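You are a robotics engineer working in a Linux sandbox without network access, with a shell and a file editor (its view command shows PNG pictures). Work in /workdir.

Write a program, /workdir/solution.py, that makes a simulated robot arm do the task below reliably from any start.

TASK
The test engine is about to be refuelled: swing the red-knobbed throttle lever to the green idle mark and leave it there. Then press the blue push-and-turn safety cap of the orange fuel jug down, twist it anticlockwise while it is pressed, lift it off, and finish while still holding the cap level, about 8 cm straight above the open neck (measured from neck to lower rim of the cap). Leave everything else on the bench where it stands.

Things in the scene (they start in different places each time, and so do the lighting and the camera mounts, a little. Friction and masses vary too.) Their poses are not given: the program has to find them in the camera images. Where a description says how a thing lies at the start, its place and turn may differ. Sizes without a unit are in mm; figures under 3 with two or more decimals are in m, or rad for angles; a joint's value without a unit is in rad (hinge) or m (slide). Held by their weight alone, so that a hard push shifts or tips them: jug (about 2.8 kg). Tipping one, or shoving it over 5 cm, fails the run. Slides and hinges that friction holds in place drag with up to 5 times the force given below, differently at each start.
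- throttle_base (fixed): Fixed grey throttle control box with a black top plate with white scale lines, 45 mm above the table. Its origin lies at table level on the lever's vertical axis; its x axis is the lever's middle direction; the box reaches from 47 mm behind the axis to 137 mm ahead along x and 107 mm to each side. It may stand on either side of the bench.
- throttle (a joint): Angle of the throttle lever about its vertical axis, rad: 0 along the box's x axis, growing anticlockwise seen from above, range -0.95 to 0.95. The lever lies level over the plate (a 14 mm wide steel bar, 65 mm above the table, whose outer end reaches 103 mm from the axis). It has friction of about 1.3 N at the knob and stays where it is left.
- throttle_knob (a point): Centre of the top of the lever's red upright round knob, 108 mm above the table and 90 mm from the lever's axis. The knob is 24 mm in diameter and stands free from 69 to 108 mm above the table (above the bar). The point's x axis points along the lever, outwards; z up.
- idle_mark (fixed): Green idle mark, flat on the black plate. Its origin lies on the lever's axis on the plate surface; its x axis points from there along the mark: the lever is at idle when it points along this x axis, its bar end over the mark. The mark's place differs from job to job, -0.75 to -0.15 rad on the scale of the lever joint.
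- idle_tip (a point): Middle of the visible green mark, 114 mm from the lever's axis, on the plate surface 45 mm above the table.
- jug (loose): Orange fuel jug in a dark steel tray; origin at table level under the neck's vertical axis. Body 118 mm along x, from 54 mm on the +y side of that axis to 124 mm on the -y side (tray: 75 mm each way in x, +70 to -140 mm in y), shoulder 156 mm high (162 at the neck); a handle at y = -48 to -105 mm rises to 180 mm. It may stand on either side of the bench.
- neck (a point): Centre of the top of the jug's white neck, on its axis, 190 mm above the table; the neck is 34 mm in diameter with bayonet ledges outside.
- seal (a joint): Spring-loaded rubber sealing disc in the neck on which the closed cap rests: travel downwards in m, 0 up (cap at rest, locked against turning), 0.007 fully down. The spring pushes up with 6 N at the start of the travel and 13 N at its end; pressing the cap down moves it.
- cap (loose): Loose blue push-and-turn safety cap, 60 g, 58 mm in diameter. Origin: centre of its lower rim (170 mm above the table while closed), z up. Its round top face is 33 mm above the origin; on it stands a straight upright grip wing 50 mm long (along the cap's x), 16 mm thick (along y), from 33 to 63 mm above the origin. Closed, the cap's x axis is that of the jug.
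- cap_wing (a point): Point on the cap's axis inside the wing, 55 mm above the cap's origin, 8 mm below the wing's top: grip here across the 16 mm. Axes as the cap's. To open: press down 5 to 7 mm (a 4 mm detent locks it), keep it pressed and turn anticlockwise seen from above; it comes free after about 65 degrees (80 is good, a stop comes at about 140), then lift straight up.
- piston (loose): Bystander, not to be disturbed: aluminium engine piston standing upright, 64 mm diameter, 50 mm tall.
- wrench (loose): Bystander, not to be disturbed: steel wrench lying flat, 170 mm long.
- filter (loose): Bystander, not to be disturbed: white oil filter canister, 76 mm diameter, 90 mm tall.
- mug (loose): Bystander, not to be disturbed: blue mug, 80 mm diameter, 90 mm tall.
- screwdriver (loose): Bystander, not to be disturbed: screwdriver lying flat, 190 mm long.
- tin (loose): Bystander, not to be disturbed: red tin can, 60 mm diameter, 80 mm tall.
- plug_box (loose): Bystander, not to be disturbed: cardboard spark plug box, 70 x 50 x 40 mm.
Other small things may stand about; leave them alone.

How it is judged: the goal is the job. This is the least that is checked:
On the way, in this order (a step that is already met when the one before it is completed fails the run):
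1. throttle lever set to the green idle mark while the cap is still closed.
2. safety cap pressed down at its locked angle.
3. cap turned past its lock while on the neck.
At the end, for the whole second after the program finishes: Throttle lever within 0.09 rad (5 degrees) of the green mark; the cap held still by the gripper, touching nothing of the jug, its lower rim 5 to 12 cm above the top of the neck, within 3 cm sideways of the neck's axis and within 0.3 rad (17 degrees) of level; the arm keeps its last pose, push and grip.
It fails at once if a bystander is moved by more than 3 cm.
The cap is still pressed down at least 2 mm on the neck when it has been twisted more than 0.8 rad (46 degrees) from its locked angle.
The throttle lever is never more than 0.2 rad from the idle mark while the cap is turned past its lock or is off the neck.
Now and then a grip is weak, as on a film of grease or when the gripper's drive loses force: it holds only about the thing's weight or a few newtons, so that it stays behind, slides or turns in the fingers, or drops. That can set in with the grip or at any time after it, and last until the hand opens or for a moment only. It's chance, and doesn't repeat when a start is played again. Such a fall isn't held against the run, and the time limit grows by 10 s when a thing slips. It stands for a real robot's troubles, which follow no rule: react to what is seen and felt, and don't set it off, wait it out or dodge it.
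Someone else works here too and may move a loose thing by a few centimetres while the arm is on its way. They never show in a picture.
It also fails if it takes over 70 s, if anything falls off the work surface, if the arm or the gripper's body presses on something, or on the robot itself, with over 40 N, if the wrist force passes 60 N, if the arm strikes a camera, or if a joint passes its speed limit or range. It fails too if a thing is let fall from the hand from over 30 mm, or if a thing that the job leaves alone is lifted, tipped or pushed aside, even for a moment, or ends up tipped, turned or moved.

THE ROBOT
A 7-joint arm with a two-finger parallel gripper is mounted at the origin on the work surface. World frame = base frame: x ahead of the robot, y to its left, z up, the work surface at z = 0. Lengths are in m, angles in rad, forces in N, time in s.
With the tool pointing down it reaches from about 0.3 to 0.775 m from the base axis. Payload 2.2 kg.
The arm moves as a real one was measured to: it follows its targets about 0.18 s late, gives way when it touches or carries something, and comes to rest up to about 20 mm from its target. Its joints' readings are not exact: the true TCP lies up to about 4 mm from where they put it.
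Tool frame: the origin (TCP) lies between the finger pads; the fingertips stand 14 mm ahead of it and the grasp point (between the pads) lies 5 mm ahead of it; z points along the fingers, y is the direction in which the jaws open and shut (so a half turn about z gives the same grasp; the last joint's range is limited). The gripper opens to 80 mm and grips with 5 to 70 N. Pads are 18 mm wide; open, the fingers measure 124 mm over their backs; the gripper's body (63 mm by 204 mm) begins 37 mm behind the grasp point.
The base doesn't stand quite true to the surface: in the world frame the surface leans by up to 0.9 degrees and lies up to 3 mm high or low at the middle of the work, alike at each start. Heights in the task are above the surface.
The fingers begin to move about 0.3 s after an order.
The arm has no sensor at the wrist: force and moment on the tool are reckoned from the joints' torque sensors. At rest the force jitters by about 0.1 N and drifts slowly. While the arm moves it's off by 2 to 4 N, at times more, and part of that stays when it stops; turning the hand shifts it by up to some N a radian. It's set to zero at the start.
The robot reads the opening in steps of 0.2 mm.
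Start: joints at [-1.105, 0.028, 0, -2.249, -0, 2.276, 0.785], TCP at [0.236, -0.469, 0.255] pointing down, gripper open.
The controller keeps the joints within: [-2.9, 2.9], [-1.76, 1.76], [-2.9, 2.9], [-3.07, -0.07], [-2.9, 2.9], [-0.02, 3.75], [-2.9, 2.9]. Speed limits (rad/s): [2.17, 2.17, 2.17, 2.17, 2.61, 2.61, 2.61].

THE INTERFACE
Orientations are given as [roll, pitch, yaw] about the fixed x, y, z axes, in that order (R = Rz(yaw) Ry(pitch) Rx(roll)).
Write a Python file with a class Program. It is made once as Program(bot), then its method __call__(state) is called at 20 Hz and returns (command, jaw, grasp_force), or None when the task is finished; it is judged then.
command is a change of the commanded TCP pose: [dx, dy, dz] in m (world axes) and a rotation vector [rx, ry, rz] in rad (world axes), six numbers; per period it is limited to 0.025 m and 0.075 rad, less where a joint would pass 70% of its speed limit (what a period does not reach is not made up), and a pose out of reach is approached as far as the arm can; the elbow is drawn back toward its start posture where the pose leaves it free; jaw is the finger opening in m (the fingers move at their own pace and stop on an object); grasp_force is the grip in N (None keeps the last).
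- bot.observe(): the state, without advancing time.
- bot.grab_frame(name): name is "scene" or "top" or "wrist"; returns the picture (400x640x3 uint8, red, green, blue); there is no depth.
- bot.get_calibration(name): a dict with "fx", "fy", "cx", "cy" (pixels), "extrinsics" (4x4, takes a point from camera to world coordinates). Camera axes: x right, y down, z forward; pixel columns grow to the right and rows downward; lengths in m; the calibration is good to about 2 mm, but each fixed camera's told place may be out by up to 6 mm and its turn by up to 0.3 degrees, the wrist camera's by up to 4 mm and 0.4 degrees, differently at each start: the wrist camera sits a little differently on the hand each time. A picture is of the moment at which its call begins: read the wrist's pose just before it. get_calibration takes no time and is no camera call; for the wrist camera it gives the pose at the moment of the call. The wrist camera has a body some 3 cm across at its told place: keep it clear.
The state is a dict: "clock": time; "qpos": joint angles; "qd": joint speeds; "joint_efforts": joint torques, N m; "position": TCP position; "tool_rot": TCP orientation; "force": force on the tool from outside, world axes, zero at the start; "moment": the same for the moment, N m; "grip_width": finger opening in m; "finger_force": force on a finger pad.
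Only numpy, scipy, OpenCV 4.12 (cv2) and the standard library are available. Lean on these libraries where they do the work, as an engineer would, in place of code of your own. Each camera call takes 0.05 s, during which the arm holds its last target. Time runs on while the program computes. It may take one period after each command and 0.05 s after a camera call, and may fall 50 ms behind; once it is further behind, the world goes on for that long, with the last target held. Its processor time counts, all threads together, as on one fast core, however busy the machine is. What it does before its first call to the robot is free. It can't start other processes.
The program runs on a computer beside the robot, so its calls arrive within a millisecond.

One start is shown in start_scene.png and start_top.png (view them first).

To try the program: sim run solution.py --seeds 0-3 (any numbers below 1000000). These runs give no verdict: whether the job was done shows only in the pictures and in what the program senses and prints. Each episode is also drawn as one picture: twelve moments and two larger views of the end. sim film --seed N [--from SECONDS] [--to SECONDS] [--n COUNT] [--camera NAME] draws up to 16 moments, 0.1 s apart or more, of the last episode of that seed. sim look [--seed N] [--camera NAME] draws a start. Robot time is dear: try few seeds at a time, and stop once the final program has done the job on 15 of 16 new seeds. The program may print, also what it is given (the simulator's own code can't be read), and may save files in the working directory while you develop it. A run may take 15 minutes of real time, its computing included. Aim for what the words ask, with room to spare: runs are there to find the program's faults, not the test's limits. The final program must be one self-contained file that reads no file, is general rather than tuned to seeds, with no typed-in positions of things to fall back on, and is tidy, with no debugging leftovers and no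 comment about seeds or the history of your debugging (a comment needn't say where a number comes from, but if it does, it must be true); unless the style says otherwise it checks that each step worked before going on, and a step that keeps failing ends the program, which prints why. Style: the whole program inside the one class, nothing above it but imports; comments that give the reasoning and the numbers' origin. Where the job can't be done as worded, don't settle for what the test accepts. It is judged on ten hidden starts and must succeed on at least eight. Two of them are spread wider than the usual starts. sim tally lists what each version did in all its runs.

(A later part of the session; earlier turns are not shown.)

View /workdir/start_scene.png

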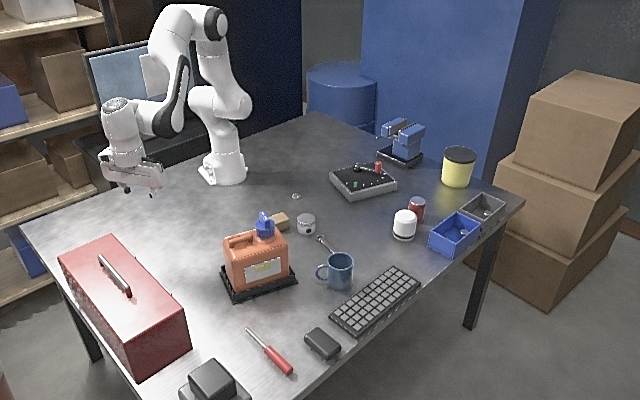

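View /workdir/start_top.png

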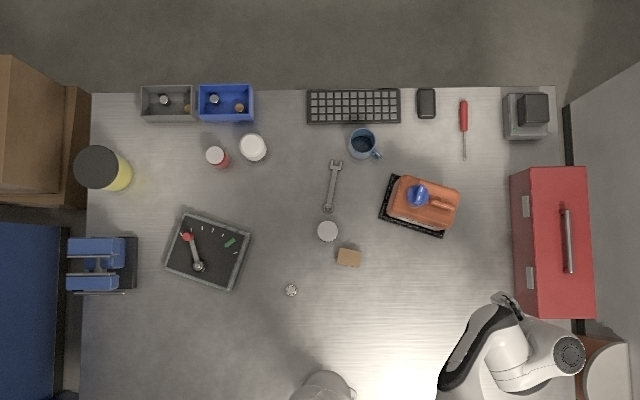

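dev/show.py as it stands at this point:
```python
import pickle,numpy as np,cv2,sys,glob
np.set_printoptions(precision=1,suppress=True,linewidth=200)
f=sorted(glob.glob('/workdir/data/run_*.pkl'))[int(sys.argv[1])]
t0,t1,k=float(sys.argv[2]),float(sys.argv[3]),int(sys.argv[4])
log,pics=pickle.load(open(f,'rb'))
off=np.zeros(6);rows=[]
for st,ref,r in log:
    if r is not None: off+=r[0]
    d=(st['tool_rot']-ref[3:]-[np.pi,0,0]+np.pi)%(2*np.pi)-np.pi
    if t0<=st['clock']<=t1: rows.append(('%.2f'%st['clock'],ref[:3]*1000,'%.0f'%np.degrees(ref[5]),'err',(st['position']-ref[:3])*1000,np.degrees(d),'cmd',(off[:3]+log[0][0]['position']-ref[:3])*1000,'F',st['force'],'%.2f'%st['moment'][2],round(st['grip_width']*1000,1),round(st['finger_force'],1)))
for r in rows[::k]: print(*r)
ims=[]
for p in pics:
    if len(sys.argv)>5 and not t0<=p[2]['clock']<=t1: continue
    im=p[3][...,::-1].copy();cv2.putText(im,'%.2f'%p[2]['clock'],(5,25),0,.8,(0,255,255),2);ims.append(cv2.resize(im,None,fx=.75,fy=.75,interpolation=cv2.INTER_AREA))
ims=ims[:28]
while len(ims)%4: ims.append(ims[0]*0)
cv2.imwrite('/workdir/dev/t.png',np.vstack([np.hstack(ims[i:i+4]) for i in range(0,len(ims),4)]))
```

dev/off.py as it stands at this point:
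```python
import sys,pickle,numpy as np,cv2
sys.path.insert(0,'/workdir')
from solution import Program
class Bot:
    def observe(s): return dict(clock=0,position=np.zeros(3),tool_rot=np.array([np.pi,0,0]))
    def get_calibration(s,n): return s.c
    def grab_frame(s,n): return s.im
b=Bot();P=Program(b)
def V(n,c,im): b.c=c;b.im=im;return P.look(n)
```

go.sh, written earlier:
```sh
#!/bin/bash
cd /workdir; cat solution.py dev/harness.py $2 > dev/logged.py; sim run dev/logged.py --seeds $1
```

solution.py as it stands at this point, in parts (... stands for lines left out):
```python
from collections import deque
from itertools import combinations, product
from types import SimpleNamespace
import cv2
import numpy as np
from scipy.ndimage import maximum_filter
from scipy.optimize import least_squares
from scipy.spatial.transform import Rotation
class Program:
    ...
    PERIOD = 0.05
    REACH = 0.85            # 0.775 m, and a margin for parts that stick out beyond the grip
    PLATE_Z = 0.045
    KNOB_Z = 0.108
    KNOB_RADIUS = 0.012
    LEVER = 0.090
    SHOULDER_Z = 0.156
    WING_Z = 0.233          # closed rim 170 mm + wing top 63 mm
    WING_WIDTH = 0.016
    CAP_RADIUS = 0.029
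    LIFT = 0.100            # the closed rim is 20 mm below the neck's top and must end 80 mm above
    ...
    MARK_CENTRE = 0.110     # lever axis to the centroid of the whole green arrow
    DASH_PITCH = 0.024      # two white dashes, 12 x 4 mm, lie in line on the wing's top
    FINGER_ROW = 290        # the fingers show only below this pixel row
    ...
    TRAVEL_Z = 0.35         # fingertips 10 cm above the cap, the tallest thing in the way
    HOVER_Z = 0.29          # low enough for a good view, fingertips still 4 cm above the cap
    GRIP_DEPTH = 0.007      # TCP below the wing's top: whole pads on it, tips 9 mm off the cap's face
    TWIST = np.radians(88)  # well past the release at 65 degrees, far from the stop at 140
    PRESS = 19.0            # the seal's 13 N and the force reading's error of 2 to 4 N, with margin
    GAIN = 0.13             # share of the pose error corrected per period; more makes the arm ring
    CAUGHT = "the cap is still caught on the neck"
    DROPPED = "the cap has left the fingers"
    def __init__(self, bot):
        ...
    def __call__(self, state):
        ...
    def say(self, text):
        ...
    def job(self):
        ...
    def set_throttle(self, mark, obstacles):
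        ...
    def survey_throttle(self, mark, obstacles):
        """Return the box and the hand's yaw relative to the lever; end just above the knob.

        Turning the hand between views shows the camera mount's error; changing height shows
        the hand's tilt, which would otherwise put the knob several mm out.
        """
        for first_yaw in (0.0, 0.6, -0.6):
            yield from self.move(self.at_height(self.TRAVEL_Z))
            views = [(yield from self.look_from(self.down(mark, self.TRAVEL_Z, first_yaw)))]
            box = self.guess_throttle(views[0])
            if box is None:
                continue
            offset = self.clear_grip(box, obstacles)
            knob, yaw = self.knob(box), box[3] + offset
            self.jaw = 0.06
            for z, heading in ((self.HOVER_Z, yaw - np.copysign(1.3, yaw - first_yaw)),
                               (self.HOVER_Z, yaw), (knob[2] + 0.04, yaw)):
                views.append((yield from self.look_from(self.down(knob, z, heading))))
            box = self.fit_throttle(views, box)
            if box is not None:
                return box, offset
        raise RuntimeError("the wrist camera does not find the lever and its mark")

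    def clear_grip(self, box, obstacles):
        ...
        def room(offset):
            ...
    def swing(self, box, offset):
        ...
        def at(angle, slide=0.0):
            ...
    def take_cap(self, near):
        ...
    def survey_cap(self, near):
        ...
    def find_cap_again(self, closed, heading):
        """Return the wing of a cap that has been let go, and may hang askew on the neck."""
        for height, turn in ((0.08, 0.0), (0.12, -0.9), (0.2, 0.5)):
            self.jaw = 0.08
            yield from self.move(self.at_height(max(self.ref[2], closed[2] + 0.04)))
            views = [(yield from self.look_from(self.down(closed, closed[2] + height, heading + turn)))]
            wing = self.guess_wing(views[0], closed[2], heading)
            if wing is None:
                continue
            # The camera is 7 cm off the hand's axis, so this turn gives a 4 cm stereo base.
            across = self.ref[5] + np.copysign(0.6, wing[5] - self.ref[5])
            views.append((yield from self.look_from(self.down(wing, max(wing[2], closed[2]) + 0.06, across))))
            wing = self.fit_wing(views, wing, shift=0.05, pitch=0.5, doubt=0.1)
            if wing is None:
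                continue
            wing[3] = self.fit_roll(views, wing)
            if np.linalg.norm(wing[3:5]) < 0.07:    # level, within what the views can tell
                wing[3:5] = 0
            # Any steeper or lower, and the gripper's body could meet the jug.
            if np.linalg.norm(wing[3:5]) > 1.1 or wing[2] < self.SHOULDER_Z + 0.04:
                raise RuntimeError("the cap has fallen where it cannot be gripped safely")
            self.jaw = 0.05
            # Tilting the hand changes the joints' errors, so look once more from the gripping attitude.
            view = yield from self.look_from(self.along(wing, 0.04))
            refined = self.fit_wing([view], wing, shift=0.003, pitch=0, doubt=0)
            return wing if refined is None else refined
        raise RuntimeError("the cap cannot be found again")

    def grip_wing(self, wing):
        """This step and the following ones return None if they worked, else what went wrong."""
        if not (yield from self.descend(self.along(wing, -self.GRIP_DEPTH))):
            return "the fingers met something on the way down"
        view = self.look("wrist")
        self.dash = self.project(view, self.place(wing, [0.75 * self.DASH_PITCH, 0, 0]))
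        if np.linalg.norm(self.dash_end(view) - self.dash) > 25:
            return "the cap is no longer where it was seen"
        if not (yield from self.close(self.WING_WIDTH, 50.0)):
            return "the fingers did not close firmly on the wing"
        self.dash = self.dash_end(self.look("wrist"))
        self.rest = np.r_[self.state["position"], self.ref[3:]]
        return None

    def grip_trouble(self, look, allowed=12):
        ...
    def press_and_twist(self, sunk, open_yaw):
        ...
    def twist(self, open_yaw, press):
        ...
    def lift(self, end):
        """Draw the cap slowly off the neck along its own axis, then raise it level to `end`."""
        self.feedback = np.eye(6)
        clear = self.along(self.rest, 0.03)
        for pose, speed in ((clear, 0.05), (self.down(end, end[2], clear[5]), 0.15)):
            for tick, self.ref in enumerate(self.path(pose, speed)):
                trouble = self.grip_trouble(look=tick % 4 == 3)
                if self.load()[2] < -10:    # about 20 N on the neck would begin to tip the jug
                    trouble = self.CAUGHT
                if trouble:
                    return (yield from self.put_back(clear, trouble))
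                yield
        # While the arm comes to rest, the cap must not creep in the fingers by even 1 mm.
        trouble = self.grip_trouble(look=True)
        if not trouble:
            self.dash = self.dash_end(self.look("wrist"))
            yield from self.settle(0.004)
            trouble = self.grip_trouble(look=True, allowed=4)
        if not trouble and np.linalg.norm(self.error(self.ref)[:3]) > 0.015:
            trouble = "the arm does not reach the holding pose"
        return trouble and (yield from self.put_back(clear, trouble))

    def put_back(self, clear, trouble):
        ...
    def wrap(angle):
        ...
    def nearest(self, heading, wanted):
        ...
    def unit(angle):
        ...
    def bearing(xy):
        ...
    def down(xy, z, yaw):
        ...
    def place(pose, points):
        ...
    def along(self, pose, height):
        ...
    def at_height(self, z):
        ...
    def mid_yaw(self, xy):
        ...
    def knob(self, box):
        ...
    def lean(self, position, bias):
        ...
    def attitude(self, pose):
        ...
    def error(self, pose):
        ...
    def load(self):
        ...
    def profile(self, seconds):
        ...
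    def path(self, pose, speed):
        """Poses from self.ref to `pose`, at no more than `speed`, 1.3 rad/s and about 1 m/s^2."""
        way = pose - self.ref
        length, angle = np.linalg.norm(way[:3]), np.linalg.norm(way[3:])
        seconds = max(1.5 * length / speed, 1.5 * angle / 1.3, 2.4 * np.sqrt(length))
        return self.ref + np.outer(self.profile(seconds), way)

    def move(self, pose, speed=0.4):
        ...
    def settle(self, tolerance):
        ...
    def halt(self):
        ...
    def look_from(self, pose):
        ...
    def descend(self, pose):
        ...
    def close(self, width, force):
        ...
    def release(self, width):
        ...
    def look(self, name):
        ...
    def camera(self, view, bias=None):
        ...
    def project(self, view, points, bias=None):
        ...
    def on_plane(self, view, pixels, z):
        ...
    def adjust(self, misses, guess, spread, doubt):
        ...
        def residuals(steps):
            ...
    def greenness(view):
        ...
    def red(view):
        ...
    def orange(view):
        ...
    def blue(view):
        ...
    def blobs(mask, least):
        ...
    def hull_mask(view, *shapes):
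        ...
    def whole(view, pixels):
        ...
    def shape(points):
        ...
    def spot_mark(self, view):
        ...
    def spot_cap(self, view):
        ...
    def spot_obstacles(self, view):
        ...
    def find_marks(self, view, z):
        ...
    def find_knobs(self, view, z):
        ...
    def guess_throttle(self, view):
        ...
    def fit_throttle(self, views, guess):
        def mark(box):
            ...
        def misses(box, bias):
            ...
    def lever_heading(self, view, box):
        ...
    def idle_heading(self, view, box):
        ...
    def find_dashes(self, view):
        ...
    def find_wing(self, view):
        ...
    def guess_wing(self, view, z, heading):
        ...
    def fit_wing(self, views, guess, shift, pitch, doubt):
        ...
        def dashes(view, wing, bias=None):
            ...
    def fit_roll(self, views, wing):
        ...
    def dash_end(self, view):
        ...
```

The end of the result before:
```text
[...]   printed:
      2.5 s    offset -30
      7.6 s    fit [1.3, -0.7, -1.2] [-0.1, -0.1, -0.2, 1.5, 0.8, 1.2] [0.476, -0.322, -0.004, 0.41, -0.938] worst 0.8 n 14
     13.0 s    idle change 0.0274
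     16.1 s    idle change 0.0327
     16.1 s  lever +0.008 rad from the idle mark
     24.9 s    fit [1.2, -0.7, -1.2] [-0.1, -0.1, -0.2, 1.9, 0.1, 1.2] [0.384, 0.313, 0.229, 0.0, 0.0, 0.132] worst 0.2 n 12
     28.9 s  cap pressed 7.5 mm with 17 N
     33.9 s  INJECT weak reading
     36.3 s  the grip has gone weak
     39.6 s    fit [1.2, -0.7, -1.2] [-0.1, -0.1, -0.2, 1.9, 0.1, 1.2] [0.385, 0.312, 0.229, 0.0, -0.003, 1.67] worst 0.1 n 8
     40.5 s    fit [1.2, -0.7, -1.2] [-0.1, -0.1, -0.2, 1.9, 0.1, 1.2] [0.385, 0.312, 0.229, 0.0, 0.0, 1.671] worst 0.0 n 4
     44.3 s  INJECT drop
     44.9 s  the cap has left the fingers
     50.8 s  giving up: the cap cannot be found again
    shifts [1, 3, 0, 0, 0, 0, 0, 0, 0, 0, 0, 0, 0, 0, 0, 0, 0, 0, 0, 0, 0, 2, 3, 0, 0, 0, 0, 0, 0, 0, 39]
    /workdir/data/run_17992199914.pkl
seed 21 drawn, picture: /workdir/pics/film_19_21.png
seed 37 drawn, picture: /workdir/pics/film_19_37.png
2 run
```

```bash
cd /workdir; python3 dev/show.py -2 43.9 60 3 1 | head -14; python3 dev/show.py -1 24.6 36.2 5 1 | cut -c1-170;python3 dev/show.py -2 43.9 60 3 1 >/dev/null
```

View /workdir/dev/t.png

```text
43.90 [385.4 313.  251.5] 96 err [ 0.4 -0.2 -6.7] [-1.7  1.2 -1.4] cmd [ 1.5 -2.  11.8] F [ 8.5 -4.6 -2.7] -0.71 15.7 49.9
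44.05 [385.2 313.  259.8] 96 err [ 0.6 -0.4 -8.6] [-1.7  1.2 -1.4] cmd [ 1.3 -1.8 12.2] F [ 8.5 -4.2 -2.8] -0.64 15.7 49.9
44.25 [384.7 312.9 279.4] 96 err [  1.1  -0.7 -22. ] [-1.4  1.5 -1.4] cmd [ 1.1 -1.6 11.8] F [ 7.8 -3.6 -2.3] -0.56 15.7 49.9
44.45 [384.2 312.9 301.8] 96 err [  2.3  -0.6 -28.7] [-1.1  1.8 -1.5] cmd [ 0.6 -1.3 11.8] F [ 8.5 -3.3 -2.5] -0.52 15.7 49.9
44.60 [383.9 312.8 318.5] 96 err [  3.2  -0.7 -27.5] [-1.2  1.8 -1.6] cmd [-0.3 -1.  11.9] F [ 7.  -3.  -2.1] -0.47 15.7 49.9
44.85 [386.8 311.9 294.7] 96 err [ 0.  -0.7 24.7] [-1.6  1.7 -1.8] cmd [-1.4 -0.5 11. ] F [ 7.3 -3.   1.3] -0.50 16.8 0.0
45.00 [386.8 311.2 320.5] 96 err [-1.  -0.8 -3.7] [-1.4  1.8 -1.8] cmd [-1.4 -0.5 11. ] F [ 6.9 -2.9  0.3] -0.39 3.4 0.0
45.15 [386.8 311.2 320.5] 96 err [-0.4 -0.4 -2.7] [-1.4  1.8 -1.8] cmd [-1.4 -0.5 11. ] F [ 7.5 -2.7  1.3] -0.44 0.5 0.0
45.30 [386.8 311.2 320.5] 96 err [ 0.4  0.3 -0. ] [-1.5  1.7 -1.8] cmd [-1.4 -0.5 11. ] F [ 7.  -2.8  0.4] -0.46 6.6 0.0
45.45 [386.8 311.2 320.5] 96 err [0.6 0.4 0.4] [-1.5  1.7 -1.8] cmd [-1.4 -0.5 11. ] F [ 7.2 -2.8  0.3] -0.45 21.1 0.0
45.60 [386.8 311.2 320.5] 96 err [0.5 0.4 0.4] [-1.5  1.7 -1.8] cmd [-1.4 -0.5 11. ] F [ 7.2 -2.8  0.3] -0.44 36.1 0.0
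45.75 [386.8 311.2 329.1] 96 err [ 0.5  0.4 -8.3] [-1.5  1.7 -1.8] cmd [-1.6 -0.7 11. ] F [ 7.2 -2.8  0.3] -0.43 48.6 0.0
45.90 [386.8 311.2 346.4] 96 err [  0.4   0.2 -23.5] [-1.4  1.8 -1.8] cmd [-1.8 -0.8 10.9] F [ 7.5 -2.8 -2.2] -0.45 49.9 0.0
46.05 [386.8 311.2 359.3] 96 err [  0.7   0.  -25. ] [-1.2  2.  -1.6] cmd [-2.  -0.8 10.7] F [ 7.2 -2.5 -2.4] -0.41 49.9 0.0
24.60 [ 566.4 -357.9  270.9] -18 err [ 0.2 -0.9 -0.7] [-2.3 -0.1 -1.7] cmd [0.3 2.3 1.1] F [-0.3  2.3  0. ] -0.24 49.9 0.0
24.90 [ 566.8 -358.2  262.8] -18 err [0.3 0.5 7. ] [-2.2 -0.1 -1.8] cmd [-0.   2.6  1.7] F [ 0.1  1.8 -0.2] -0.21 49.9 0.0
25.15 [ 567.4 -358.7  248.3] -18 err [-1.2  2.7 15.7] [-1.7  0.3 -1.7] cmd [-0.   1.5  1.6] F [0.3 1.6 1.1] -0.22 49.9 0.0
25.40 [ 568.  -359.1  234.6] -18 err [-1.1  2.3 14.3] [-1.5  0.5 -1.7] cmd [0.4 0.1 0.9] F [-0.9  1.3  0.6] -0.02 49.9 0.0
25.65 [ 568.3 -359.3  228.5] -18 err [0.5 1.5 4.8] [-1.4  0.6 -1.7] cmd [ 0.2 -0.8  1. ] F [-0.   1.1  1.4] -0.12 49.9 0.0
25.90 [ 568.3 -359.3  228.5] -18 err [ 1.3  0.9 -1. ] [-1.3  0.5 -1.5] cmd [-0.6 -1.6  1.3] F [-0.5  1.4  0.3] -0.08 49.9 0.0
26.15 [ 568.3 -359.3  228.5] -18 err [ 1.1 -0.1 -1. ] [-1.6  0.5 -1. ] cmd [-1.3 -1.8  1.5] F [-0.6  1.8  0.2] -0.13 49.9 0.0
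26.40 [ 568.3 -359.3  228.5] -18 err [ 0.9 -0.6 -1.1] [-1.8  0.6 -0.7] cmd [-2.  -1.4  2.1] F [-0.6  1.5  0.3] -0.10 49.9 0.0
26.65 [ 568.3 -359.3  228.5] -18 err [ 0.9 -0.7 -1.3] [-1.8  0.6 -0.6] cmd [-2.6 -1.   3. ] F [-0.6  1.7  0.2] -0.09 49.9 0.0
26.90 [ 568.3 -359.3  228.5] -18 err [ 0.8 -0.7 -1.4] [-1.8  0.6 -0.5] cmd [-3.1 -0.6  3.8] F [-0.5  1.8  0.2] -0.14 49.9 0.0
27.15 [ 568.3 -359.3  228.5] -18 err [ 0.8 -0.8 -1.5] [-1.8  0.6 -0.4] cmd [-3.6 -0.1  4.8] F [-0.7  1.7  0.3] -0.11 49.9 0.0
27.40 [ 568.3 -359.3  228.5] -18 err [ 0.8 -0.8 -1.5] [-1.8  0.6 -0.4] cmd [-4.2  0.4  5.8] F [-0.6  1.5  0.2] -0.09 49.9 0.0
27.70 [ 568.3 -359.3  228.5] -18 err [ 0.9 -0.9 -0.5] [-1.8  0.5 -0.3] cmd [-4.2  0.4  5.8] F [-1.2  1.1 -0.7] 0.05 49.9 0.0
27.95 [ 568.3 -359.3  228.5] -18 err [ 0.9 -0.9 -0.5] [-1.8  0.5 -0.3] cmd [-4.2  0.4  5.8] F [-1.2  1.1 -1.1] 0.05 39.3 0.0
28.20 [ 568.3 -359.3  228.5] -18 err [ 0.9 -0.9 -0.5] [-1.7  0.5 -0.2] cmd [-4.2  0.4  5.8] F [-1.1  0.9 -1.4] 0.05 15.7 50.0
28.50 [ 568.1 -359.5  222.5] -18 err [ 1.1 -0.7  5.4] [-1.7  0.5 -0.2] cmd [-4.2  0.4  5.8] F [-1.5  1.3  0.6] 0.02 15.7 50.0
28.75 [ 567.6 -359.5  216.5] -18 err [ 1.5 -0.6 11.3] [-1.7  0.4 -0.1] cmd [-4.2  0.4  5.8] F [-1.7  1.5  3.6] 0.04 15.7 50.0
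29.00 [ 567.2 -359.4  210.5] -18 err [ 1.8 -0.6 16.3] [-1.8  0.1 -0.1] cmd [-4.2  0.4  5.8] F [-1.   1.3  5.5] -0.03 15.7 50.0
29.25 [ 567.  -359.7  204.6] -18 err [ 1.9 -0.2 20. ] [-1.8 -0.1 -0. ] cmd [-4.2  0.4  5.8] F [-1.1  0.9  7.9] 0.05 15.7 50.0
29.50 [ 567.1 -360.   199.5] -18 err [ 1.8  0.1 23.4] [-1.8 -0.3 -0. ] cmd [-4.2  0.4  5.8] F [-0.2  0.9  9.5] -0.06 15.7 50.0
29.75 [ 567.4 -360.1  195.1] -18 err [ 1.4  0.3 26.3] [-1.8 -0.5  0. ] cmd [-4.2  0.4  5.8] F [ 0.   1.2 10.7] -0.12 15.7 50.0
30.00 [ 567.5 -360.   191.6] -18 err [ 1.3  0.3 28.9] [-1.9 -0.6  0. ] cmd [-4.2  0.4  5.8] F [-1.1  2.2 13.4] -0.14 15.7 50.0
30.25 [ 567.2 -359.6  189.1] -18 err [ 1.6 -0.1 31.3] [-1.9 -0.6  0.1] cmd [-4.2  0.4  5.8] F [-1.6  2.4 15.1] -0.15 15.7 50.0
30.50 [ 566.5 -359.   187.6] -18 err [ 2.3 -0.7 32.7] [-1.9 -0.6  0.1] cmd [-4.2  0.4  5.8] F [-2.2  2.7 16.8] -0.15 15.7 50.0
30.75 [ 565.8 -358.4  186.5] -18 err [ 2.9 -1.3 33.8] [-1.9 -0.7  0.1] cmd [-4.2  0.4  5.8] F [-1.9  2.5 17.1] -0.15 15.7 50.0
31.05 [ 565.6 -358.2  185.7] -16 err [ 3.1 -1.4 34.6] [-2.  -0.8 -2.2] cmd [-4.2  0.4  5.8] F [-1.4  2.  17.5] -0.16 15.7 50.0
31.30 [ 565.6 -358.2  185.2] -7 err [ 3.3 -1.3 35.1] [-2.2 -0.8 -9.1] cmd [-4.2  0.4  5.8] F [-1.5  2.  17.4] -0.22 15.7 50.0
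31.55 [ 565.6 -358.2  184.4] 6 err [ 3.9 -1.4 35.9] [ -2.3  -0.7 -13.8] cmd [-4.2  0.4  5.8] F [-2.8  2.2 16.3] 0.04 15.7 50.0
31.80 [ 565.6 -358.2  183.9] 21 err [ 4.4 -1.3 36.4] [ -2.3  -0.4 -16.3] cmd [-4.2  0.4  5.8] F [-1.5  1.5 18.3] 0.01 15.7 50.0
32.05 [ 565.6 -358.2  184. ] 37 err [ 4.4 -1.  36.3] [ -2.2   0.1 -16.8] cmd [-4.2  0.4  5.8] F [-2.3  1.8 18.5] 0.02 15.7 50.0
32.30 [ 565.6 -358.2  183.8] 52 err [ 4.2 -0.7 36.4] [ -2.1   0.6 -15.3] cmd [-4.2  0.4  5.8] F [-0.7  1.1 19.3] 0.04 15.7 50.0
32.55 [ 565.6 -358.2  183.5] 63 err [ 3.8 -0.5 36.8] [ -1.8   1.  -12. ] cmd [-4.2  0.4  5.8] F [-0.3  1.8 16.4] -0.21 15.7 50.0
32.80 [ 565.6 -358.2  182.9] 69 err [ 3.5 -0.4 37.3] [-1.6  1.3 -6.9] cmd [-4.2  0.4  5.8] F [ 0.   1.6 18.1] -0.15 15.7 50.0
33.05 [ 565.6 -358.2  182.8] 70 err [ 3.4 -0.4 37.4] [-1.5  1.4 -1.4] cmd [-4.2  0.4  5.8] F [-0.7  1.  18.7] -0.06 15.7 50.0
33.30 [ 565.6 -358.2  182.5] 70 err [ 3.4 -0.4 37.8] [-1.4  1.5  0. ] cmd [-4.2  0.4  5.8] F [-1.2  1.1 18.1] -0.15 15.7 50.0
33.55 [ 566.1 -358.4  192.1] 70 err [ 2.9 -0.2 28.1] [-1.4  1.5  0.4] cmd [-4.2  0.4  5.8] F [-1.1  1.6 19.1] -0.15 15.7 50.0
33.80 [ 567.3 -358.9  211.5] 70 err [1.8 0.3 9. ] [-1.4  1.8  0.6] cmd [-4.2  0.4  5.8] F [-0.3  1.2 12.3] -0.19 15.7 50.0
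34.05 [ 568.2 -359.3  226.7] 70 err [0.9 0.8 0.4] [-1.4  2.   0.7] cmd [-4.2  0.4  5.8] F [-0.5  2.4  5.8] -0.53 15.7 50.0
34.35 [ 568.4 -359.4  230.7] 70 err [-1.9  0.7 -2.8] [-0.7  1.9  0.8] cmd [-3.6  0.2  5.2] F [0.5 0.8 1.1] -0.28 15.7 50.0
34.65 [ 568.7 -359.7  240.8] 70 err [ -2.2   2.1 -10.6] [-0.2  1.8  0.7] cmd [-2.2 -0.8  6.6] F [ 1.7  0.7 -1.1] -0.22 15.7 50.0
35.00 [ 569.1 -360.   252.4] 70 err [ -2.3   0.  -10.3] [0.8 1.8 0.2] cmd [-1.1 -1.4  7.4] F [-2.   0.7 -1.4] -0.32 15.7 50.0
35.30 [ 569.2 -360.2  258. ] 70 err [-0.9 -2.4 -6.7] [ 1.   1.8 -0.1] cmd [ 0.  -0.2  9.2] F [-1.  -0.2 -1.8] -0.09 15.7 50.0
35.60 [ 569.  -359.9  278.5] 70 err [  1.   -1.9 -19.5] [ 0.7  1.8 -0.2] cmd [-0.1  1.3 11. ] F [-2.  -0.3 -1.2] -0.17 15.7 50.0
35.90 [ 568.5 -359.5  314.5] 70 err [  1.1  -1.2 -28.7] [ 0.7  1.8 -0.4] cmd [-0.7  2.  11.6] F [-1.   1.2 -0.8] -0.29 15.7 50.0
```

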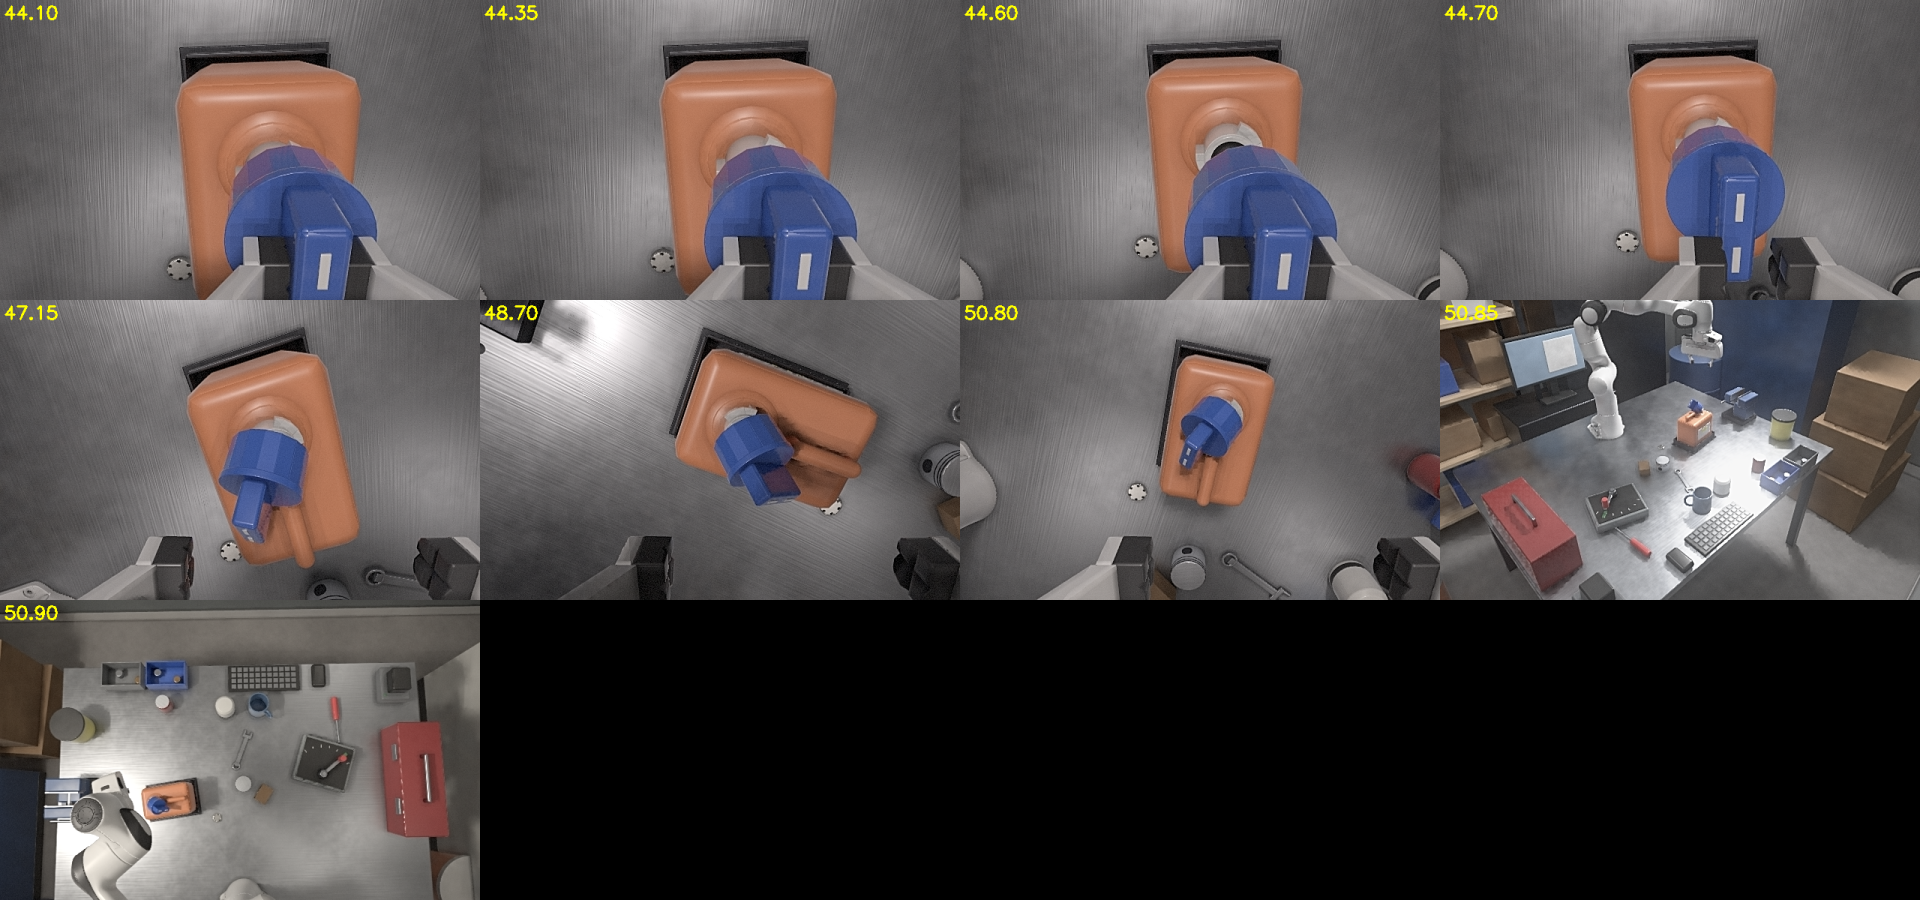

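```bash
cd /workdir; python3 - <<'E'
s=open('solution.py').read()
def between(a,b,new):
    global s
    i=s.index(a);j=s.index(b,i);s=s[:i]+new+s[j:]
between('''        """Return the wing of a cap that has been let go''',"            wing = self.fit_wing(views, wing, shift=0.05, pitch=0.5",'''        """Return the wing of a cap that has been let go. It may hang askew on the neck with its
        dashes turned away, so look from above, then from the far side, then from left and right."""
        self.jaw = 0.08
        yield from self.move(self.at_height(max(self.ref[2], closed[2] + 0.04)))
        for roll, pitch in ((0, 0), (0, -0.6), (0.5, 0), (-0.5, 0)):
            pose = self.along(np.r_[closed[:3], roll, pitch, heading], 0.09)
            views = [(yield from self.look_from(pose))]
            wing = self.guess_wing(views[0], closed[2], heading)
            if wing is None:
                continue
            # A 4 cm step sideways, towards the cap, gives a stereo pair.
            step = self.place(pose, [0, 0.04, 0]) - pose[:3]
            pose[:3] += step if step @ (wing[:3] - self.camera(views[0])[1]) > 0 else -step
            views.append((yield from self.look_from(pose)))
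''')
open('solution.py','w').write(s)
E
dev/go.sh 37 dev/grease.py | cut -c1-220; dev/go.sh 8 dev/drop2.py | cut -c1-220
```

```text
seed 37: ran (67.8 s)
  peaks (forces smoothed over 0.04 s; joint_speed as a share of its limit): {'wrist_N': 18.89, 'joint_speed': 0.66}
  printed:
      2.5 s    offset -30
      7.6 s    fit [1.3, -0.7, -1.2] [-0.1, -0.1, -0.2, 1.5, 0.8, 1.2] [0.476, -0.322, -0.004, 0.41, -0.938] worst 0.8 n 14
     13.0 s    idle change 0.0274
     16.1 s    idle change 0.0327
     16.1 s  lever +0.008 rad from the idle mark
     24.9 s    fit [1.2, -0.7, -1.2] [-0.1, -0.1, -0.2, 1.9, 0.1, 1.2] [0.384, 0.313, 0.229, 0.0, 0.0, 0.132] worst 0.2 n 12
     27.6 s  the grip has gone weak
     30.8 s    fit [1.2, -0.7, -1.2] [-0.1, -0.1, -0.2, 1.9, 0.1, 1.2] [0.384, 0.313, 0.228, 0.0, 0.022, 0.129] worst 0.3 n 8
     31.9 s    fit [1.2, -0.7, -1.2] [-0.1, -0.1, -0.2, 1.9, 0.1, 1.2] [0.384, 0.313, 0.229, 0.0, 0.0, 0.135] worst 0.0 n 4
     37.8 s  cap pressed 7.4 mm with 17 N
     42.8 s  INJECT weak reading
     45.0 s  the grip has gone weak
     48.3 s    fit [1.2, -0.7, -1.2] [-0.1, -0.1, -0.2, 1.9, 0.1, 1.2] [0.385, 0.313, 0.229, 0.0, -0.007, 1.667] worst 0.1 n 8
     49.4 s    fit [1.2, -0.7, -1.2] [-0.1, -0.1, -0.2, 1.9, 0.1, 1.2] [0.385, 0.312, 0.229, 0.0, 0.0, 1.668] worst 0.1 n 4
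     54.6 s  INJECT drop
     55.2 s  the cap has left the fingers
     58.4 s    fit [1.2, -0.7, -1.2] [-0.1, -0.1, -0.2, 1.9, 0.1, 1.2] [0.348, 0.312, 0.219, 0.0, 0.028, 1.617] worst 0.1 n 8
     59.5 s    fit [1.2, -0.7, -1.2] [-0.1, -0.1, -0.2, 1.9, 0.1, 1.2] [0.349, 0.314, 0.218, -0.57, 0.028, 1.604] worst 0.1 n 4
     66.3 s  holding the cap above the open neck
    shifts [1, 3, 0, 1, 5, 0, 0, 0, 0, 0, 0, 0, 0, 0, 0, 0, 0, 0, 0, 0, 0, 0, 0, 0, 3, 8, 0, 1, 1, 1, 1, 1, 1, 52, 17, 4, 0, 0, 0, 0, 0, 0, 0, 0, 0, 0, 0]
    /workdir/data/run_17992201869.pkl
seed 37 drawn, picture: /workdir/pics/film_20_37.png
1 run
seed 8: ran (52.15 s)
  peaks (forces smoothed over 0.04 s; joint_speed as a share of its limit): {'wrist_N': 22.12, 'joint_speed': 0.74}
  printed:
      8.4 s    fit [1.3, -1.2, -1.1] [-0.1, -0.2, -0.3, 1.6, 0.4, 1.3] [0.56, 0.156, -0.003, 0.571, -0.757] worst 1.3 n 17
     13.8 s    idle change 0.0228
     16.6 s    idle change 0.0262
     16.6 s  lever +0.018 rad from the idle mark
     24.9 s    fit [1.7, -1.0, -1.0] [-0.1, -0.2, -0.3, 2.0, 0.2, 1.3] [0.489, -0.174, 0.234, 0.0, 0.0, 0.194] worst 0.2 n 12
     28.9 s  cap pressed 7.4 mm with 17 N
     33.6 s  INJECT drop
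     34.2 s  the cap has left the fingers
     37.4 s    fit [1.7, -1.0, -1.0] [-0.1, -0.2, -0.3, 2.0, 0.2, 1.3] [0.466, -0.202, 0.225, 0.0, -0.526, 1.656] worst 0.6 n 8
     38.6 s    fit [1.7, -1.0, -1.0] [-0.1, -0.2, -0.3, 2.0, 0.2, 1.3] [0.464, -0.201, 0.223, -0.42, -0.526, 1.651] worst 0.0 n 4
     43.9 s  INJECT drop
     44.5 s  the cap has left the fingers
     50.7 s  giving up: the cap cannot be found again
    shifts [1, 2, 0, 0, 0, 0, 0, 0, 0, 0, 0, 37, 7, 6, 0, 0, 0, 0, 0, 0, 0, 0, 10]
    /workdir/data/run_17992203188.pkl
seed 8 drawn, picture: /workdir/pics/film_21_8.png
1 run
```

```bash
cd /workdir; python3 dev/show.py -1 44.2 60 300 1 >/dev/null; python3 - <<'E'
import pickle,numpy as np,glob
for f in sorted(glob.glob('/workdir/data/run*'))[-7:]:
    log,_=pickle.load(open(f,'rb'));q=np.array([abs(l[0]['qd'])/[2.17,2.17,2.17,2.17,2.61,2.61,2.61] for l in log]);i,j=np.unravel_index(q.argmax(),q.shape)
    Q=np.array([l[0]['qpos'] for l in log])
    print(f[-10:],q.max().round(2),'joint',j+1,'t',round(log[i][0]['clock'],1),log[i][1].round(2),Q.min(0).round(1),Q.max(0).round(1))
E
```

View /workdir/dev/t.png

```text
197284.pkl 0.7 joint 7 t 36.9 [ 0.55 -0.13  0.26 -0.23  0.46  1.14] [-1.1 -0.4 -0.5 -2.5 -0.9  1.8 -1. ] [ 0.6  0.5  0.5 -1.8  0.1  2.6  2.9]
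197337.pkl 0.51 joint 7 t 23.1 [0.4  0.35 0.28 0.   0.   0.52] [-1.1 -0.3 -0.2 -2.4 -0.1  1.8 -1.7] [ 0.7  0.6  0.6 -1.4  0.1  2.5  1.5]
197824.pkl 0.71 joint 7 t 47.0 [ 0.41  0.3   0.26 -0.52 -0.09  1.15] [-1.1 -0.3 -0.2 -2.5 -1.1  1.9 -1.9] [ 0.7  0.5  0.5 -1.7  0.1  2.6  1.7]
199914.pkl 0.52 joint 7 t 23.9 [0.38 0.31 0.27 0.   0.   0.61] [-1.1 -0.4 -0.2 -2.4 -0.1  1.8 -0.8] [ 0.7  0.7  0.4 -1.4  0.1  2.5  1.6]
200094.pkl 0.51 joint 7 t 23.4 [ 0.57 -0.36  0.28  0.    0.    0.23] [-1.1 -0.5 -0.4 -2.5 -0.2  1.8 -1.2] [ 0.7  0.7  0.6 -1.4  0.2  2.5  2.6]
201869.pkl 0.66 joint 5 t 59.0 [ 0.33  0.31  0.25 -0.56  0.03  1.61] [-1.1 -0.4 -0.2 -2.7 -1.1  1.8 -0.8] [ 0.8  0.7  0.4 -1.4  0.1  2.7  1.6]
203188.pkl 0.74 joint 4 t 50.0 [ 0.45 -0.17  0.31 -0.42  0.    1.43] [-1.1 -0.4 -0.3 -2.7 -0.1  1.4 -1.9] [ 0.3  0.7  0.4 -1.5  0.9  2.8  2.7]
```

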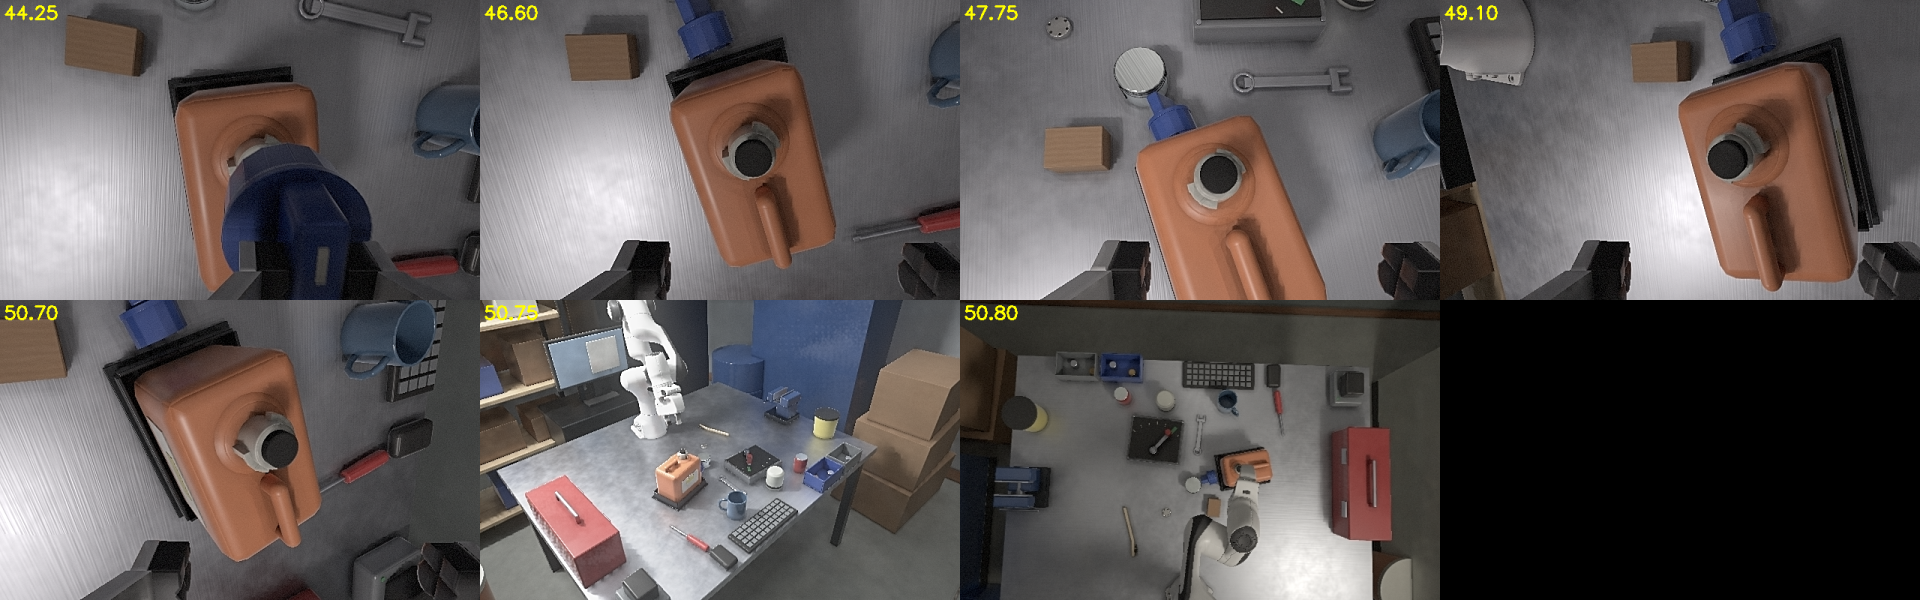

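```bash
cd /workdir; python3 - <<'E'
s=open('solution.py').read()
def rep(a,b,n=1):
    global s
    assert a in s,a
    s=s.replace(a,b)
rep("yaw - np.copysign(1.3, yaw - first_yaw)","yaw + np.copysign(1.3, self.mid_yaw(knob) - yaw)")
rep('''at no more than `speed`, 1.3 rad/s and about 1 m/s^2."""''','''at no more than `speed`, 1.3 rad/s and about 1 m/s^2.
        Tilting swings the whole forearm, so it is done slower than turning."""''')
rep("np.linalg.norm(way[3:])\n","np.linalg.norm(way[3:] * [1.5, 1.5, 1])\n")
open('solution.py','w').write(s)
E
python3 - <<'E'
import sys,glob;sys.path.insert(0,'/workdir/dev')
from off import *
out=[]
for f in sorted(glob.glob('/workdir/data/run*'))[1:]:
    log,pics=pickle.load(open(f,'rb'))
    p=pics[0];c=P.spot_cap(V(p[0],p[1],p[3]));ws=[]
    for p in pics:
        if p[0]=='wrist' and p[2]['grip_width']>.04 and p[2]['position'][2]>.25:
            b.observe=lambda:p[2];P.bias=np.r_[pics[-1][4],0][:9];w=P.guess_wing(V(p[0],p[1],p[3]),.233,0)
            if w is not None: ws.append((round(p[2]['clock']),((w[:2]-c)*1000).round().tolist()))
    print(f[-10:],ws[:3])
    if pics[-1][0]=='top':
        a,e=[cv2.cvtColor(x[3],cv2.COLOR_RGB2GRAY) for x in (pics[0],pics[-1])]
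        out.append(np.dstack([a,a,e])[70:330,100:540])
out=out[-12:]
cv2.imwrite('/workdir/dev/t.png',np.vstack([np.hstack(out[i:i+4]) for i in range(0,12,4)]))
E
```

View /workdir/dev/t.png

```text
177654.pkl [(20, [-6.0, -9.0]), (22, [-6.0, -9.0]), (24, [-6.0, -8.0])]
179690.pkl []
179784.pkl []
180514.pkl [(20, [8.0, -11.0]), (22, [8.0, -11.0]), (24, [8.0, -11.0])]
182095.pkl [(3, [-9.0, -9.0]), (4, [-8.0, -8.0]), (7, [-7.0, -8.0])]
182341.pkl [(4, [1.0, 3.0]), (7, [1.0, 2.0]), (9, [1.0, 3.0])]
184435.pkl [(4, [1.0, 3.0]), (7, [1.0, 2.0]), (9, [1.0, 3.0])]
185114.pkl [(3, [4.0, -4.0]), (5, [3.0, -5.0]), (7, [7.0, -2.0])]
192505.pkl [(18, [2.0, -1.0]), (20, [2.0, -1.0]), (22, [2.0, -1.0])]
192610.pkl [(20, [-7.0, -13.0]), (22, [-7.0, -14.0]), (25, [-7.0, -13.0])]
193097.pkl [(19, [-2.0, -8.0]), (21, [-2.0, -9.0]), (24, [-1.0, -8.0])]
197284.pkl [(19, [7.0, -3.0]), (21, [6.0, -3.0]), (23, [8.0, -3.0])]
197337.pkl [(20, [1.0, 3.0]), (22, [1.0, 3.0]), (24, [1.0, 3.0])]
197824.pkl [(19, [2.0, -2.0]), (21, [3.0, -2.0]), (23, [2.0, -2.0])]
199914.pkl [(20, [-0.0, -0.0]), (23, [-0.0, -1.0]), (25, [-1.0, -0.0])]
200094.pkl [(21, [-4.0, -13.0]), (22, [-4.0, -13.0]), (25, [-4.0, -13.0])]
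201869.pkl [(20, [-0.0, 0.0]), (23, [-1.0, -0.0]), (25, [-1.0, -0.0])]
203188.pkl [(20, [1.0, 0.0]), (23, [0.0, 0.0]), (25, [0.0, 0.0])]
```

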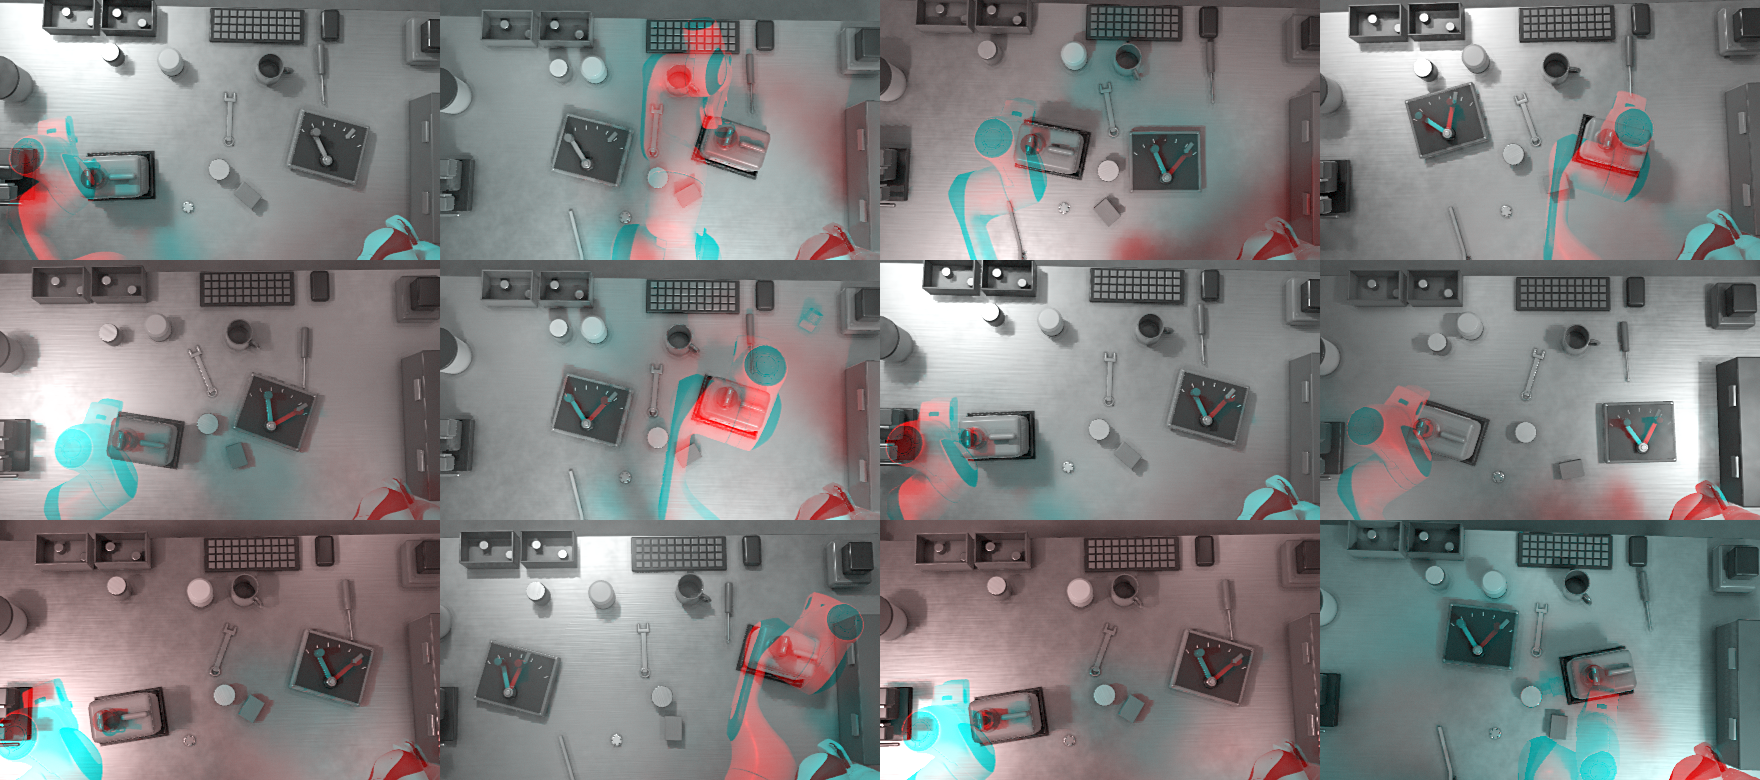

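```bash
cd /workdir; python3 - <<'E'
s=open('solution.py').read()
a='''        self.dash = self.dash_end(self.look("wrist"))
        self.rest'''
assert a in s
s=s.replace(a,'''        if np.linalg.norm(self.error(self.ref)[:3]) > 0.007:
            return "closing on the wing dragged the hand aside"
'''+a)
open('solution.py','w').write(s)
E
python3 -m pyflakes solution.py 2>/dev/null; awk 'length>115' solution.py; sim run solution.py --seeds 1000-1003
```

```text
seed 1000: ran (37.35 s)
  peaks (forces smoothed over 0.04 s; joint_speed as a share of its limit): {'wrist_N': 17.78, 'joint_speed': 0.51}
  printed:
     18.0 s  lever -0.005 rad from the idle mark
     30.6 s  cap pressed 7.3 mm with 17 N
     36.0 s  holding the cap above the open neck
seed 1001: ran (36.0 s)
  peaks (forces smoothed over 0.04 s; joint_speed as a share of its limit): {'wrist_N': 19.23, 'joint_speed': 0.51}
  printed:
     16.9 s  lever -0.002 rad from the idle mark
     29.2 s  cap pressed 7.5 mm with 17 N
     34.6 s  holding the cap above the open neck
seed 1002: ran (35.7 s)
  peaks (forces smoothed over 0.04 s; joint_speed as a share of its limit): {'wrist_N': 22.05, 'joint_speed': 0.51}
  printed:
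     14.8 s  lever -0.029 rad from the idle mark
     28.9 s  cap pressed 7.4 mm with 17 N
     34.4 s  holding the cap above the open neck
seed 1003: ran (36.5 s)
  peaks (forces smoothed over 0.04 s; joint_speed as a share of its limit): {'wrist_N': 18.03, 'joint_speed': 0.51}
  printed:
     16.6 s  lever +0.014 rad from the idle mark
     29.6 s  cap pressed 7.4 mm with 17 N
     35.1 s  holding the cap above the open neck
seed 1000 drawn, picture: /workdir/pics/film_25_1000.png
seed 1001 drawn, picture: /workdir/pics/film_25_1001.png
seed 1002 drawn, picture: /workdir/pics/film_25_1002.png
seed 1003 drawn, picture: /workdir/pics/film_25_1003.png
4 run
```

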